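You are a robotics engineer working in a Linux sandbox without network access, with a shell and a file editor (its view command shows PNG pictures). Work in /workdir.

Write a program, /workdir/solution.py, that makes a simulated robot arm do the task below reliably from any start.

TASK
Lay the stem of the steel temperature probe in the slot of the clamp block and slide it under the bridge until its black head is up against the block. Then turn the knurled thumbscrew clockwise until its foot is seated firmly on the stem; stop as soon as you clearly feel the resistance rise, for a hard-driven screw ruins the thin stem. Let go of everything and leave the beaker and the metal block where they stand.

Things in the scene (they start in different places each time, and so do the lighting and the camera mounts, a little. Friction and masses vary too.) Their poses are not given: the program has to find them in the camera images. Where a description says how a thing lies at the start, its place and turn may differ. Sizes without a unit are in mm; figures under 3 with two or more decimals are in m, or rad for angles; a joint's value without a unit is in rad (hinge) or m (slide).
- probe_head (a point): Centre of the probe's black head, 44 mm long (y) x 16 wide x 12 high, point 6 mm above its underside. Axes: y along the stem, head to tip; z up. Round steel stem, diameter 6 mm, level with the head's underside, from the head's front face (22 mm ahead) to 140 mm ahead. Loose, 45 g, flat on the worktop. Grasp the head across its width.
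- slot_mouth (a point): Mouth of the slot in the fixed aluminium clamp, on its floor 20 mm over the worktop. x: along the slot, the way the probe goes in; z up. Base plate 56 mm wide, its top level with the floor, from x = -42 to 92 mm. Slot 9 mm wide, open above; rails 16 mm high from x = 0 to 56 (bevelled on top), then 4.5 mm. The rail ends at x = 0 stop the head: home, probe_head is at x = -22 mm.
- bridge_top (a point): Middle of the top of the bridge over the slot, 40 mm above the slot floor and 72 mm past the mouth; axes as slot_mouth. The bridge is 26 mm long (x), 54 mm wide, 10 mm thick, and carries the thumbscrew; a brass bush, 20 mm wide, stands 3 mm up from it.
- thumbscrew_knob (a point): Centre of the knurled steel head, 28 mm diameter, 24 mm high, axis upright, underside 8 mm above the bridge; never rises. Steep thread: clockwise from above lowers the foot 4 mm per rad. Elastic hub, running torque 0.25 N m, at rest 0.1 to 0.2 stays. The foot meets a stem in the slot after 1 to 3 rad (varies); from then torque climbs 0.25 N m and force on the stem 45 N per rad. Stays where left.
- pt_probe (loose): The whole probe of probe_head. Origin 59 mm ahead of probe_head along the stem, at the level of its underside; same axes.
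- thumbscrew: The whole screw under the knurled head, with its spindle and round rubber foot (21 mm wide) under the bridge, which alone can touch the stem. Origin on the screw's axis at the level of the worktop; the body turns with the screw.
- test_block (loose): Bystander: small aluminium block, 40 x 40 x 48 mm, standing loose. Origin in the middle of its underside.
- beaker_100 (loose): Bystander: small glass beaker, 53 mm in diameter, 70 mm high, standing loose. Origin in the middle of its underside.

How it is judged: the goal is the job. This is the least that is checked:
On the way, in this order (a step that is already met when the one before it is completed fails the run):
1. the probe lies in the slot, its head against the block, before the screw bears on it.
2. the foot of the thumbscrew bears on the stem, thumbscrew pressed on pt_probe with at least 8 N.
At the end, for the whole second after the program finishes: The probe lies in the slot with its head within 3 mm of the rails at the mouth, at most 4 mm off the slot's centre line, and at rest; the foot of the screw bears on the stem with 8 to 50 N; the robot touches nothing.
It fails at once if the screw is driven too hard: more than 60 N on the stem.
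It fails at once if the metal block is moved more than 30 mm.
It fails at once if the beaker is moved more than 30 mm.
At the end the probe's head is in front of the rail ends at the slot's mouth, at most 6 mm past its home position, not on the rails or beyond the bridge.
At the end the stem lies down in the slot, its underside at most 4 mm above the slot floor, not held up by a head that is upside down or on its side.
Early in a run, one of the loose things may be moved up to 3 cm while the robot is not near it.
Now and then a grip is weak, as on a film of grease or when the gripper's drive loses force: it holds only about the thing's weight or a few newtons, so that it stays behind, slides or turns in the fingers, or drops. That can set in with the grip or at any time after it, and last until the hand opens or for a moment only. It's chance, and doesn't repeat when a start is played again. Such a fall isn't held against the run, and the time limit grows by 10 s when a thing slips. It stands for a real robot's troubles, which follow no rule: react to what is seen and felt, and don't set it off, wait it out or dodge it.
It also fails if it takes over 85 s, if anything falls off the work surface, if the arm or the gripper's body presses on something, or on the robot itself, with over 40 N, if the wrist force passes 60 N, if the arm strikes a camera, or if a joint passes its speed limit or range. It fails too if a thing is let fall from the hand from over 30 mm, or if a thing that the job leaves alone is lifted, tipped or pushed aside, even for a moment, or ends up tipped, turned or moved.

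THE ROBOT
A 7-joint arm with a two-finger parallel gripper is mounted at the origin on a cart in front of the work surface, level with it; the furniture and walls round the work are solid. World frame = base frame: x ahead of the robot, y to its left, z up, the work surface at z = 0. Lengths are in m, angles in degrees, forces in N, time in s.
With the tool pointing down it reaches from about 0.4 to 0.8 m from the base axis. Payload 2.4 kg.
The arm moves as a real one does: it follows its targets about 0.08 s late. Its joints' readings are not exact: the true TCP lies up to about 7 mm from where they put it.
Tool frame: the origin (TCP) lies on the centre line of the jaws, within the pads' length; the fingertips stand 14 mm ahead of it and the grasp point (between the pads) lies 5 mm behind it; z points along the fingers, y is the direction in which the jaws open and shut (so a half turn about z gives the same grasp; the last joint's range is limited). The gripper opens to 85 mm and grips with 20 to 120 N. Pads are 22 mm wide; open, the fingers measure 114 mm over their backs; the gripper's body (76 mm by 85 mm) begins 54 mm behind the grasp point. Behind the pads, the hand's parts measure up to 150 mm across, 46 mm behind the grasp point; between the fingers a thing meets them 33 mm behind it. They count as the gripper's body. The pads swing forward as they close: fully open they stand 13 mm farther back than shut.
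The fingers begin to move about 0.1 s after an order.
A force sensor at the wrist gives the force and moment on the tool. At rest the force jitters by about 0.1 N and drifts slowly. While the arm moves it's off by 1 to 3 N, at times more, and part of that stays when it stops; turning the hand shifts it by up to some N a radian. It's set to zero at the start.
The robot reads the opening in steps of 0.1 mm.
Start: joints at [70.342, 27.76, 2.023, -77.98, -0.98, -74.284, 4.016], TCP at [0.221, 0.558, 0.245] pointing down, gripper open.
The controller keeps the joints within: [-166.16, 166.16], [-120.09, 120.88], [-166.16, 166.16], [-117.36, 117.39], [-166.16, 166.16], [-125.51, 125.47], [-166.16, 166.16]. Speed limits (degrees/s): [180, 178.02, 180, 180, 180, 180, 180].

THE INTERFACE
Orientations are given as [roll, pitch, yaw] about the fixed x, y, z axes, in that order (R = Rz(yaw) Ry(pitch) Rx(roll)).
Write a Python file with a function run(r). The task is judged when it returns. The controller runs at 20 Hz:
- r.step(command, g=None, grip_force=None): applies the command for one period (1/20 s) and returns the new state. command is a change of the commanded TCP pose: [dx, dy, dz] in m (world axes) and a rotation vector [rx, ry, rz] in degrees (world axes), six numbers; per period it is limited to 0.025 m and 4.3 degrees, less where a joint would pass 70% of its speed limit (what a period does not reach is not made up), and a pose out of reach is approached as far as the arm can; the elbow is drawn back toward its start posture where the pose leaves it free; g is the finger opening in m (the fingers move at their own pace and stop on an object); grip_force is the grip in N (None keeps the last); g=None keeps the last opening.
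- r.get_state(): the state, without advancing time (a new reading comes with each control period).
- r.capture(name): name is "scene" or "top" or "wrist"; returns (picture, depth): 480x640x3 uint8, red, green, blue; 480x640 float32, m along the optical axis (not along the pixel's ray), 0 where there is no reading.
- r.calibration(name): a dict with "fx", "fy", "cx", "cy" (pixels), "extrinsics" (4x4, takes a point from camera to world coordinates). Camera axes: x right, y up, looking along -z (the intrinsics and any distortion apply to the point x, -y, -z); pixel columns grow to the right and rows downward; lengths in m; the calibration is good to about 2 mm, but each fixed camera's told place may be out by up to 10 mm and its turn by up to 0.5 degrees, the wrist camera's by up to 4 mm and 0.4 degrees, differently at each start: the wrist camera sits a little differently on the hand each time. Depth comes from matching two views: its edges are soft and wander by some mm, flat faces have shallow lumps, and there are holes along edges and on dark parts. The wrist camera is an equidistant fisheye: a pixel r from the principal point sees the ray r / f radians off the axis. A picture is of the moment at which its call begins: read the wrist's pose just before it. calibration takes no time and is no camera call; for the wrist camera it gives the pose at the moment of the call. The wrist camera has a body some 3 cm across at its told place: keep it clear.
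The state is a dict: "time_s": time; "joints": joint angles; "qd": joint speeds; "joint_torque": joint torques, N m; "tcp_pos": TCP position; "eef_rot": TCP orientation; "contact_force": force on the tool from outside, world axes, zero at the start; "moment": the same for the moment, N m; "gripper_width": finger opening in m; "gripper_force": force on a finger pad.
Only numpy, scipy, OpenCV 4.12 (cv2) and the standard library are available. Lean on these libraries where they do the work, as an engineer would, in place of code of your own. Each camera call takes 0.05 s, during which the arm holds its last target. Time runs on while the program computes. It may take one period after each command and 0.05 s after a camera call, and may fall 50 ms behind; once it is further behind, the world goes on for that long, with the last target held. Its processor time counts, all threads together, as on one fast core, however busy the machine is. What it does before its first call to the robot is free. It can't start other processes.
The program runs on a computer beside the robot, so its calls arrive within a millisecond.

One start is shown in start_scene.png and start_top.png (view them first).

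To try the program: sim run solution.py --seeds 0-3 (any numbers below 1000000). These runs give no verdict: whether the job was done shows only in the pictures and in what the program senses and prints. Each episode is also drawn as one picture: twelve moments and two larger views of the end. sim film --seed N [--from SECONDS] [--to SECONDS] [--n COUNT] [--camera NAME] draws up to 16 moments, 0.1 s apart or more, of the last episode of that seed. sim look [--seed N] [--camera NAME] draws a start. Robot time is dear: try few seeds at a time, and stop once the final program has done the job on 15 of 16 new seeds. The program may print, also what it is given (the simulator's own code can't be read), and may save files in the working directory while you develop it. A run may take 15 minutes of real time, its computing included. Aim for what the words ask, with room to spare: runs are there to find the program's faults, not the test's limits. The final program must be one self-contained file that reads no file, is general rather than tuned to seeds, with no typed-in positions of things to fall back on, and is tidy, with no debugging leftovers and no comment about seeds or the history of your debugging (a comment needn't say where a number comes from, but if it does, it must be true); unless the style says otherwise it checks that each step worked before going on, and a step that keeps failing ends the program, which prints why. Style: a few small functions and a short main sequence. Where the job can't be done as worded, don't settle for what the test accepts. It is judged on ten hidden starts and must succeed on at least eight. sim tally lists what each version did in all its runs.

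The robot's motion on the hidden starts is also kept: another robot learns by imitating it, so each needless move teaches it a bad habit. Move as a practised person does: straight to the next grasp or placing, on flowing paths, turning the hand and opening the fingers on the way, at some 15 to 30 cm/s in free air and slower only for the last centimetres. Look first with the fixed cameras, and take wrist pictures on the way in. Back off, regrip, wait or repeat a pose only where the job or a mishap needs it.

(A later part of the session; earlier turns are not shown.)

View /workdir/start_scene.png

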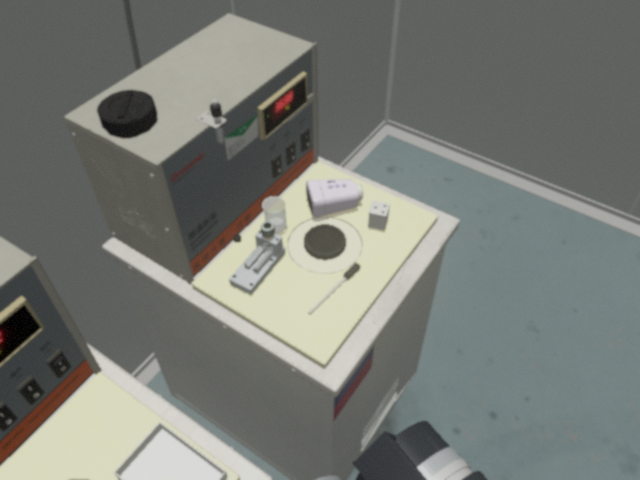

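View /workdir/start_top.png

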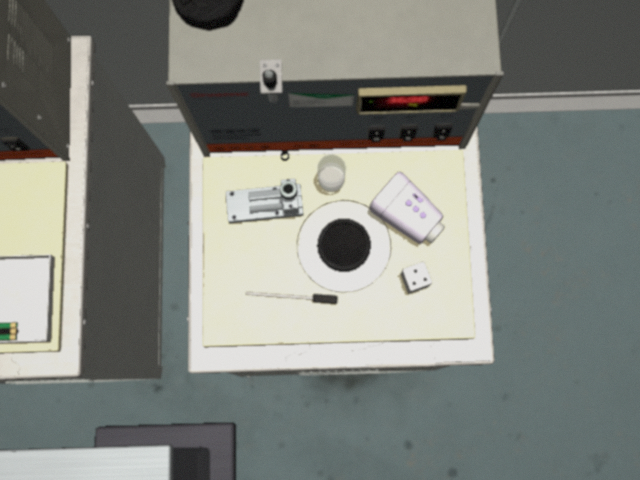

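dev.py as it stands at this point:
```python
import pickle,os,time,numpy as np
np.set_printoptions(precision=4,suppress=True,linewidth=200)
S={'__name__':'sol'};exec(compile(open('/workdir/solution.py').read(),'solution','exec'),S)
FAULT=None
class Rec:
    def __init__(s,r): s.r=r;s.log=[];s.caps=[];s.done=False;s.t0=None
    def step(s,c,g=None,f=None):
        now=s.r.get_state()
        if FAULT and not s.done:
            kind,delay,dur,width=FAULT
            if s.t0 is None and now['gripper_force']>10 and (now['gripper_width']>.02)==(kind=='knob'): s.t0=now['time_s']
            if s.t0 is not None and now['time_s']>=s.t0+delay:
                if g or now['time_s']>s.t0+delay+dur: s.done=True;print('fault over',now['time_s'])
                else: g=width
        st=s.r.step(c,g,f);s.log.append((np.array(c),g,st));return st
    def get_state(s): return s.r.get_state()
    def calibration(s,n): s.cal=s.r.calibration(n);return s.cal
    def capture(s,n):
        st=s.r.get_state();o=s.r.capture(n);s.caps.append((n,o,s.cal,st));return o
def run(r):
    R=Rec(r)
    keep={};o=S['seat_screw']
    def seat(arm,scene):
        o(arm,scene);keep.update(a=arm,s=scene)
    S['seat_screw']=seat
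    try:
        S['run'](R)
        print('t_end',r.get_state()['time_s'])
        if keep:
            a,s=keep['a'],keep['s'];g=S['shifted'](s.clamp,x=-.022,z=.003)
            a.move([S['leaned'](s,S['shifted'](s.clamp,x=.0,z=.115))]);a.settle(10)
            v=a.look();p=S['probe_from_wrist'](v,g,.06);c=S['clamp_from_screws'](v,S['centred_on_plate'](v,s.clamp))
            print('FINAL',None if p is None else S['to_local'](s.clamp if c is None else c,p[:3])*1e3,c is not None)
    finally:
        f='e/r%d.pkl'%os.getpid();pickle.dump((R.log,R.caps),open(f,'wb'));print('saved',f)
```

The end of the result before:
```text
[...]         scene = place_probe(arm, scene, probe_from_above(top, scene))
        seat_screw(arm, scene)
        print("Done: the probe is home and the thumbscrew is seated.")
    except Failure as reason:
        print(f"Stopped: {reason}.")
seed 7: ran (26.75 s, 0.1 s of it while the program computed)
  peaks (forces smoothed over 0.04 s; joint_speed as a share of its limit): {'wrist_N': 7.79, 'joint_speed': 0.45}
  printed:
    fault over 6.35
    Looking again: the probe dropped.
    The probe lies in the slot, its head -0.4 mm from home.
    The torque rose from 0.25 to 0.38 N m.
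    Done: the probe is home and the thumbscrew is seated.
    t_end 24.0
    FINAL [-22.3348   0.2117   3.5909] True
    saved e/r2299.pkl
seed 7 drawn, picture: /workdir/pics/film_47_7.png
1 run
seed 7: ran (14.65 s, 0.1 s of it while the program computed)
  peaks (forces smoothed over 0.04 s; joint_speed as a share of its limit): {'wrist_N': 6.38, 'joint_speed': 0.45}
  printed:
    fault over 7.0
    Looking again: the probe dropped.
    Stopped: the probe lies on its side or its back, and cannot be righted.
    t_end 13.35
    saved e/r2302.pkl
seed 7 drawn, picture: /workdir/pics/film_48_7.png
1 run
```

```bash
cd /workdir; python3 - <<'E'
d=open('dev.py').read().replace("FAULT=None","""FAULT=None
g0=S['grasp_probe'];n=[0]
def g1(a,s,p):
    n[0]+=1;g0(a,s,p+(np.array([0,0,.001,0,-.35,0]) if n[0]==1 else 0))
S['grasp_probe']=g1""",1)
open('fa.py','w').write(d)
E
sim run fa.py --seeds 7; sim run solution.py --seeds 100-107
```

```text
seed 7: ran (29.0 s, 0.1 s of it while the program computed)
  peaks (forces smoothed over 0.04 s; joint_speed as a share of its limit): {'wrist_N': 12.26, 'joint_speed': 0.45}
  printed:
    Looking again: the probe turned in the fingers.
    The probe lies in the slot, its head -0.3 mm from home.
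    The torque rose from 0.25 to 0.38 N m.
    Done: the probe is home and the thumbscrew is seated.
    t_end 26.25
    FINAL [-22.3137   0.563    3.4802] True
    saved e/r2355.pkl
seed 7 drawn, picture: /workdir/pics/film_49_7.png
1 run
seed 100: ran (15.72 s, 0.12 s of it while the program computed)
  peaks (forces smoothed over 0.04 s; joint_speed as a share of its limit): {'wrist_N': 6.09, 'joint_speed': 0.38}
  printed:
    The probe lies in the slot, its head 0.5 mm from home.
    The torque rose from 0.26 to 0.41 N m.
    Done: the probe is home and the thumbscrew is seated.
seed 101: ran (20.82 s, 0.12 s of it while the program computed)
  peaks (forces smoothed over 0.04 s; joint_speed as a share of its limit): {'wrist_N': 10.09, 'joint_speed': 0.45}
  printed:
    The probe lies in the slot, its head 0.2 mm from home.
    The torque rose from 0.28 to 0.42 N m.
    Done: the probe is home and the thumbscrew is seated.
seed 102: ran (19.52 s, 0.12 s of it while the program computed)
  peaks (forces smoothed over 0.04 s; joint_speed as a share of its limit): {'wrist_N': 7.57, 'joint_speed': 0.47}
  printed:
    The probe lies in the slot, its head -0.3 mm from home.
    The torque rose from 0.25 to 0.38 N m.
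    Done: the probe is home and the thumbscrew is seated.
seed 103: ran (20.01 s, 0.11 s of it while the program computed)
  peaks (forces smoothed over 0.04 s; joint_speed as a share of its limit): {'wrist_N': 7.15, 'joint_speed': 0.43}
  printed:
    The probe lies in the slot, its head -0.0 mm from home.
    The torque rose from 0.26 to 0.40 N m.
    Done: the probe is home and the thumbscrew is seated.
seed 104: ran (23.22 s, 0.12 s of it while the program computed)
  peaks (forces smoothed over 0.04 s; joint_speed as a share of its limit): {'wrist_N': 14.22, 'joint_speed': 0.4}
  printed:
    Looking again: the probe dropped.
    The probe lies in the slot, its head 0.8 mm from home.
    The torque rose from 0.28 to 0.40 N m.
    Done: the probe is home and the thumbscrew is seated.
seed 105: ran (17.11 s, 0.11 s of it while the program computed)
  peaks (forces smoothed over 0.04 s; joint_speed as a share of its limit): {'wrist_N': 7.61, 'joint_speed': 0.41}
  printed:
    The probe lies in the slot, its head 0.1 mm from home.
    The torque rose from 0.28 to 0.41 N m.
    Done: the probe is home and the thumbscrew is seated.
seed 106: ran (22.15 s, 0.1 s of it while the program computed)
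  peaks (forces smoothed over 0.04 s; joint_speed as a share of its limit): {'wrist_N': 12.69, 'joint_speed': 0.46}
  printed:
    The probe lies in the slot, its head 0.8 mm from home.
    The torque rose from 0.26 to 0.42 N m.
    Done: the probe is home and the thumbscrew is seated.
seed 107: ran (18.87 s, 0.12 s of it while the program computed)
  peaks (forces smoothed over 0.04 s; joint_speed as a share of its limit): {'wrist_N': 7.29, 'joint_speed': 0.39}
  printed:
    The probe lies in the slot, its head 0.2 mm from home.
    The torque rose from 0.26 to 0.38 N m.
    Done: the probe is home and the thumbscrew is seated.
seed 100 drawn, picture: /workdir/pics/film_57_100.png
seed 101 drawn, picture: /workdir/pics/film_57_101.png
seed 102 drawn, picture: /workdir/pics/film_57_102.png
seed 103 drawn, picture: /workdir/pics/film_57_103.png
seed 104 drawn, picture: /workdir/pics/film_57_104.png
seed 105 drawn, picture: /workdir/pics/film_57_105.png
seed 106 drawn, picture: /workdir/pics/film_57_106.png
seed 107 drawn, picture: /workdir/pics/film_57_107.png
8 run
```

```bash
cd /workdir; sim film --seed 104 --from 4.5 --to 12 --n 16 --camera wrist; sim run solution.py --seeds 108-115
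```

```bash
cd /workdir; cp $(ls -t pics/part_*_104.png | head -1) m2.png; cat > ends.py <<'E'
import cv2,glob,sys,numpy as np,os
T=[]
for s in range(int(sys.argv[1]),int(sys.argv[2])+1):
    f=max(glob.glob('pics/film_*_%d.png'%s),key=os.path.getmtime);a=cv2.imread(f)[675:]
    T.append(cv2.putText(np.hstack([cv2.resize(a[:,:600],(480,360)),cv2.resize(a[90:360,730:1090],(480,360))]),str(s),(5,40),0,1,(0,0,255),2))
cv2.imwrite(sys.argv[3],np.vstack([np.hstack(T[i:i+2]) for i in range(0,len(T),2)]))
E
python3 ends.py 100 107 m.png; python3 ends.py 108 115 m1.png
```

View /workdir/m2.png

View /workdir/m.png

View /workdir/m1.png

```text
picture: /workdir/pics/part_3_104.png
seed 108: ran (23.07 s, 0.12 s of it while the program computed)
  peaks (forces smoothed over 0.04 s; joint_speed as a share of its limit): {'wrist_N': 8.89, 'joint_speed': 0.46}
  printed:
    The probe lies in the slot, its head -0.7 mm from home.
    The torque rose from 0.25 to 0.39 N m.
    Done: the probe is home and the thumbscrew is seated.
seed 109: ran (18.12 s, 0.12 s of it while the program computed)
  peaks (forces smoothed over 0.04 s; joint_speed as a share of its limit): {'wrist_N': 8.45, 'joint_speed': 0.4}
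  printed:
    The probe lies in the slot, its head 0.4 mm from home.
    The torque rose from 0.26 to 0.39 N m.
    Done: the probe is home and the thumbscrew is seated.
seed 110: ran (17.91 s, 0.11 s of it while the program computed)
  peaks (forces smoothed over 0.04 s; joint_speed as a share of its limit): {'wrist_N': 6.62, 'joint_speed': 0.39}
  printed:
    The probe lies in the slot, its head -0.0 mm from home.
    The torque rose from 0.25 to 0.38 N m.
    Done: the probe is home and the thumbscrew is seated.
seed 111: ran (18.52 s, 0.12 s of it while the program computed)
  peaks (forces smoothed over 0.04 s; joint_speed as a share of its limit): {'wrist_N': 13.1, 'joint_speed': 0.47}
  printed:
    The probe lies in the slot, its head -0.1 mm from home.
    The torque rose from 0.26 to 0.39 N m.
    Done: the probe is home and the thumbscrew is seated.
seed 112: ran (21.87 s, 0.12 s of it while the program computed)
  peaks (forces smoothed over 0.04 s; joint_speed as a share of its limit): {'wrist_N': 6.65, 'joint_speed': 0.45}
  printed:
    The probe lies in the slot, its head 0.0 mm from home.
    The torque rose from 0.26 to 0.40 N m.
    Done: the probe is home and the thumbscrew is seated.
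seed 113: ran (16.92 s, 0.12 s of it while the program computed)
  peaks (forces smoothed over 0.04 s; joint_speed as a share of its limit): {'wrist_N': 5.87, 'joint_speed': 0.4}
  printed:
    The probe lies in the slot, its head 0.1 mm from home.
    The torque rose from 0.28 to 0.41 N m.
    Done: the probe is home and the thumbscrew is seated.
seed 114: ran (19.56 s, 0.11 s of it while the program computed)
  peaks (forces smoothed over 0.04 s; joint_speed as a share of its limit): {'wrist_N': 6.32, 'joint_speed': 0.44}
  printed:
    The probe lies in the slot, its head 0.1 mm from home.
    The torque rose from 0.25 to 0.42 N m.
    Done: the probe is home and the thumbscrew is seated.
seed 115: ran (21.97 s, 0.12 s of it while the program computed)
  peaks (forces smoothed over 0.04 s; joint_speed as a share of its limit): {'wrist_N': 11.58, 'joint_speed': 0.49}
  printed:
    The probe lies in the slot, its head 0.3 mm from home.
    The torque rose from 0.27 to 0.40 N m.
    Done: the probe is home and the thumbscrew is seated.
seed 108 drawn, picture: /workdir/pics/film_65_108.png
seed 109 drawn, picture: /workdir/pics/film_65_109.png
seed 110 drawn, picture: /workdir/pics/film_65_110.png
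seed 111 drawn, picture: /workdir/pics/film_65_111.png
seed 112 drawn, picture: /workdir/pics/film_65_112.png
seed 113 drawn, picture: /workdir/pics/film_65_113.png
seed 114 drawn, picture: /workdir/pics/film_65_114.png
seed 115 drawn, picture: /workdir/pics/film_65_115.png
8 run
```

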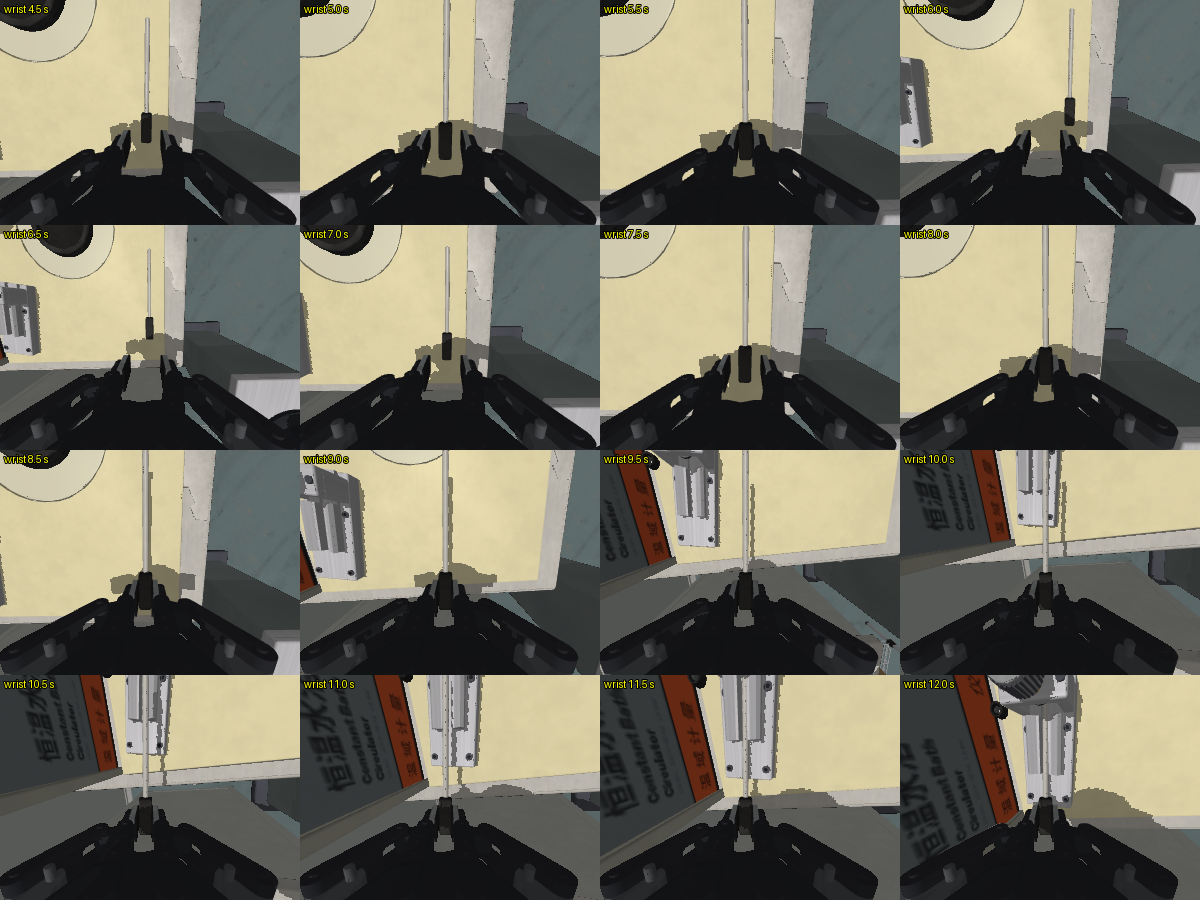

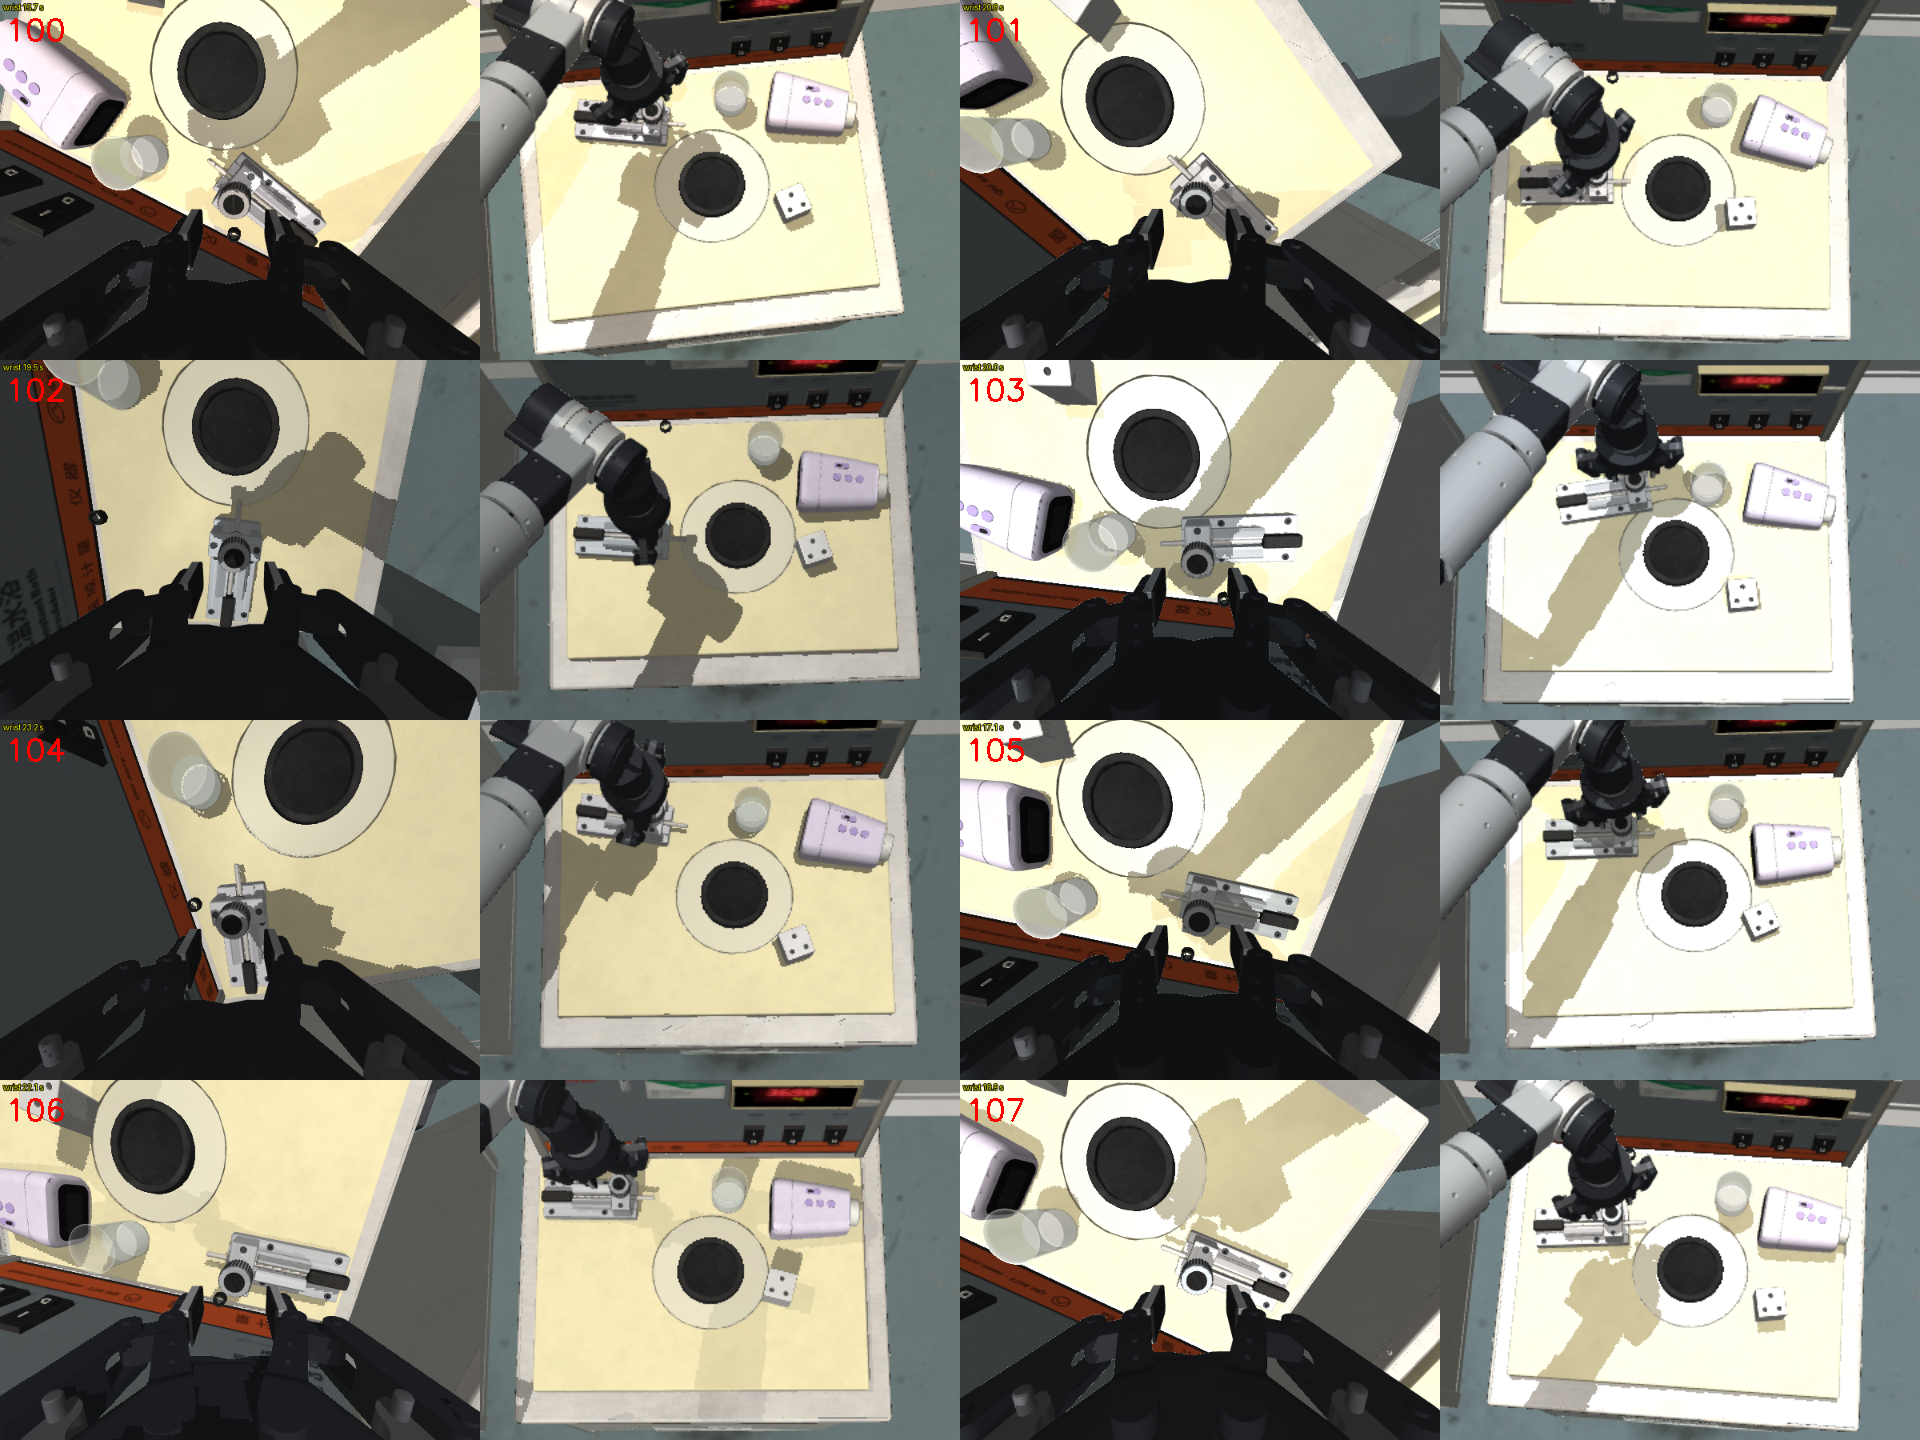

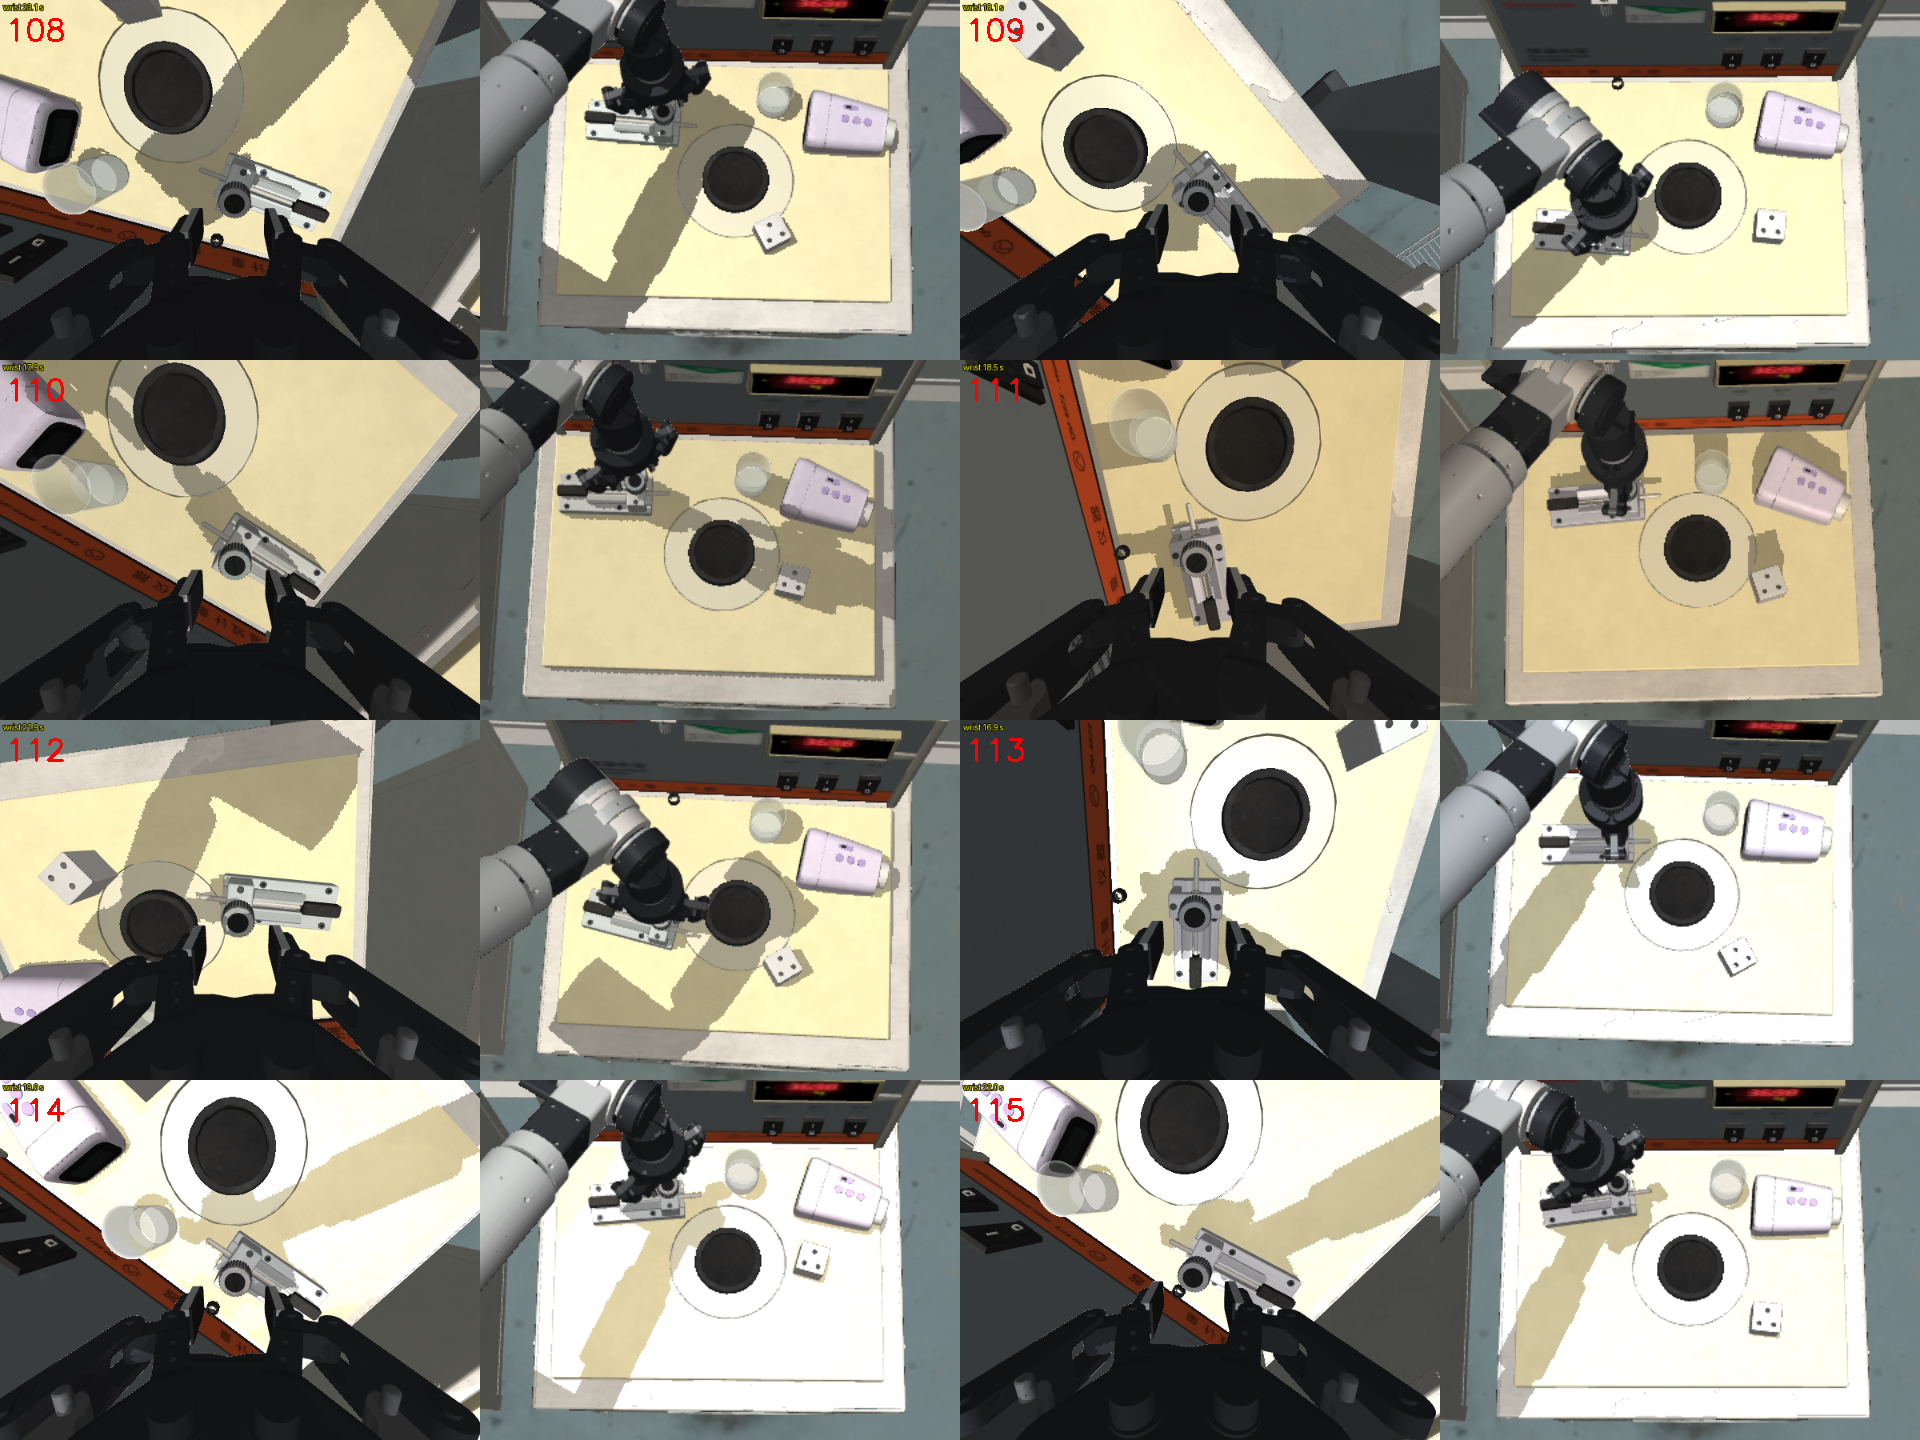

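```bash
cd /workdir; grep -n "print(\|LOG\|seed\|open(" solution.py; wc -l solution.py; sed -n 338,460p solution.py; sim tally | tail -8; rm -f f?.py o?.txt m.png m?.png
```

```text
210:    def open(self, width):
555:    arm.open(0.03)
680:            print(f"Looking again: {trouble}.")
684:            print(f"The probe lies in the slot, its head {gap * 1000:.1f} mm from home.")
731:            print(f"The torque rose from {running:.2f} to {torque:.2f} N m.")
737:            print("The fingers slip on the knob; gripping it again.")
758:        arm.open(KNOB_OPENING)
776:        print("Done: the probe is home and the thumbscrew is seated.")
778:        print(f"Stopped: {reason}.")
778 solution.py

def ridge(x, y, z):
    """How far a strip along x, just ahead of the head, stands above the ground on both sides."""
    ahead = (x > 0.028) & (x < 0.055)
    strips = [z[ahead & (np.abs(y - offset) < 0.002)] for offset in (0, -0.008, 0.008)]
    if min(map(len, strips)) < 5:
        return 0.0
    middle, right, left = map(np.median, strips)
    return middle - max(right, left)


def probe_from_wrist(view, guess, reach):
    """The pose of the stem's axis at mid-head, or None if no probe is in view near the guess."""
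    points = view.cloud()
    points = points[(np.abs(points[:, :2] - guess[:2]).max(axis=1) < reach + 0.06) & (points[:, 2] < 0.06)]
    for bar in dark_bars(view, guess[:3] + [0, 0, 0.005], reach, reach / 160)[:6]:
        bar[3] = wrap(2 * bar[3], 2 * guess[3]) / 2
        x, y, z = to_local(bar, points).T
        on_head = (np.abs(x) < 0.015) & (np.abs(y) < 0.005)
        sides = [(np.abs(x) < 0.015) & (np.abs(y - offset) < 0.003) for offset in (-0.015, 0.015)]
        if min(part.sum() for part in (on_head, *sides)) < 10:
            continue
        top = np.median(z[on_head])
        if top - max(np.percentile(z[side], 25) for side in sides) < HEAD_HEIGHT / 2:
            continue
        ahead = -1 if ridge(-x, y, z) > max(ridge(x, y, z), 0) + 0.002 else 1
        pitch = -np.arctan(np.polyfit(ahead * x[on_head], z[on_head], 1)[0])
        position = view.eye + (bar[:3] - view.eye) * (1 + (top - 0.0035) / (bar[2] - view.eye[2]))
        probe = np.r_[position[:2], bar[2] + top, bar[3] + np.pi * (ahead < 0), pitch * (abs(pitch) > 0.1), 0]
        return shifted(probe, z=STEM_RADIUS - HEAD_HEIGHT)
    return None


def head_in_hand(view):
    x, y, z = to_local(view.hand, view.cloud()).T
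    return np.count_nonzero((np.abs(x) < 0.015) & (np.abs(y) < 0.004) & (np.abs(z + 0.006) < 0.012)) > 60


def stem_in_hand(view):
    """The held probe's pose in the hand's frame, or None if its stem is not in view ahead of the fingers."""
    x, y, z = to_local(view.hand, view.cloud()).T
    near = (np.abs(y) < 0.007) & (np.abs(z + GRASP[2]) < 0.012)
    axis = []
    for station in np.arange(0.03, 0.10, 0.007):
        ring = near & (np.abs(x - station) < 0.0035)
        if ring.sum() > 8:
            crest = ring & (z > np.percentile(z[ring], 85) - 0.002)
            axis.append([station, y[crest].mean(), np.percentile(z[crest], 70) - STEM_RADIUS])
    if len(axis) < 7:
        return None
    axis = np.array(axis)
    slope, start = np.polyfit(axis[:, 0] + GRASP[0], axis[:, 1:], 1)
    return np.array([-GRASP[0], *start, slope[0], -slope[1], 0])


def centred_on_plate(view, guess):
    """The guessed slot mouth, moved sideways and up or down onto the plate as the depth shows it."""
    x, y, z = to_local(guess, view.cloud()).T
    plate = (np.abs(x + 0.01) < 0.025) & (np.abs(y) < 0.06) & (np.abs(z) < 0.007)
    if plate.sum() < 300:
        raise Failure("the wrist camera does not see the clamp")
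    return shifted(guess, y=np.percentile(y[plate], [3, 97]).mean(), z=np.median(z[plate]))


def clamp_from_screws(view, guess):
    """The slot mouth's exact pose from the two round screws on the plate, or None if one is hidden."""
    frame = shifted(guess, x=SCREW_X)
    pitch = 0.00025
    points = to_world(frame, grid(np.arange(-0.03, 0.03, pitch), np.arange(-0.038, 0.038, pitch), 0.001))
    shade = cv2.GaussianBlur(np.log(view.grey(points).astype(np.float32) + 10), (0, 0), 1.5)
    di, dj = np.gradient(shade)
    strength = np.hypot(di, dj) + 0.02
    i, j = np.mgrid[-20:21, -20:21] * pitch
    radius = np.hypot(i, j) + 1e-9
    ring = np.exp(-((radius - 0.004) / 0.0005) ** 2) + np.exp(-((radius - 0.0018) / 0.0005) ** 2)
    ring /= ring.sum() * radius
    roundness = cv2.filter2D(di / strength, -1, ring * i) + cv2.filter2D(dj / strength, -1, ring * j)
    peaks = np.argwhere((roundness == ndimage.maximum_filter(roundness, 21)) & (roundness > 0.45))
    pairs = [(roundness[tuple(a)] + roundness[tuple(b)], tuple(a), tuple(b)) for a in peaks for b in peaks
             if b[1] > a[1] and abs(np.linalg.norm(b - a) * pitch - 2 * SCREW_Y) < 0.002
             and abs(b[0] - a[0]) * pitch < 0.009]
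    if not pairs:
        return None
    centres = []
    for a, b in max(pairs)[1:]:
        patch = np.s_[max(a - 3, 0):a + 4, max(b - 3, 0):b + 4]
        weights = np.maximum(roundness[patch] - 0.75 * roundness[a, b], 0)
        centres.append(np.average(points[patch].reshape(-1, 3), axis=0, weights=weights.ravel()))
    right, left = centres
    yaw = wrap(bearing(left - right) - np.pi / 2, guess[3])
    return shifted(level([*((left + right) / 2)[:2], frame[2]], yaw), x=-SCREW_X)


# ---------------------------------------------------------------- planning

def wall_gap(scene, pose):
    """Distance from the instrument's face, less a reserve while only the top camera has placed it."""
    return -to_local(scene.wall, pose[:3])[0] - (0 if scene.exact else 0.008)


def lean_for(room):
    """The roll that brings a knuckle within the given room beside the TCP."""
    reach = np.hypot(KNUCKLE_OUT, KNUCKLE_UP)
    return np.clip(np.arctan2(KNUCKLE_OUT, KNUCKLE_UP) - np.arcsin(np.clip(room / reach, -1, 1)), 0, 0.5)


def leaned(scene, probe):
    """The probe rolled about its stem just enough for the knuckles to clear the instrument."""
    side = np.sin(scene.wall[3] - probe[3])
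    room = (wall_gap(scene, probe) - WALL_MARGIN) / max(abs(side), 0.1)
    return np.r_[probe[:5], np.sign(side) * lean_for(room) * KNUCKLE_UP / (KNUCKLE_UP + GRASP[2])]


def lean_from_neighbours(scene, probe):
    """The roll that keeps the hand off anything tall beside the lying probe's head."""
    beside = grid(np.linspace(-0.02, 0.03, 11), np.linspace(-0.08, 0.08, 40))
    y, heights = beside[..., 1], height_at(scene, to_world(probe, beside)) - probe[2]
    half_width = np.interp(heights, [0.035, 0.055, 0.095], [0.035, 0.055, KNUCKLE_OUT]) + 0.006
    lean = np.where(heights > 0.035, np.maximum(half_width - np.abs(y), 0) / np.maximum(heights, 0.035), 0)
    return np.clip(lean[y > 0].max() - lean[y < 0].max(), -0.22, 0.22)


def hand_for(probe, held):
version 16, fc.py: 1 runs, on seeds 4; peak wrist force 11 N, highest fall 1 mm, largest shift of a thing to be left alone 0 mm
version 17, fb.py: 1 runs, on seeds 4; peak wrist force 11 N, highest fall 632 mm, largest shift of a thing to be left alone 0 mm
version 18, fc.py: 1 runs, on seeds 4; peak wrist force 11 N, highest fall 676 mm, largest shift of a thing to be left alone 0 mm
version 19, fa.py: 1 runs, on seeds 4; peak wrist force 11 N, highest fall 16 mm, largest shift of a thing to be left alone 0 mm
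version 20, fb.py: 1 runs, on seeds 7; peak wrist force 6 N, highest fall 10 mm, largest shift of a thing to be left alone 0 mm
version 21, fa.py: 1 runs, on seeds 7; peak wrist force 8 N, highest fall 20 mm, largest shift of a thing to be left alone 0 mm
version 22, fa.py: 1 runs, on seeds 7; peak wrist force 12 N, highest fall 0 mm, largest shift of a thing to be left alone 0 mm
version 23, solution.py as it stands: 16 runs, on seeds 100-115; peak wrist force 14 N, highest fall 0 mm, largest shift of a thing to be left alone 0 mm
```

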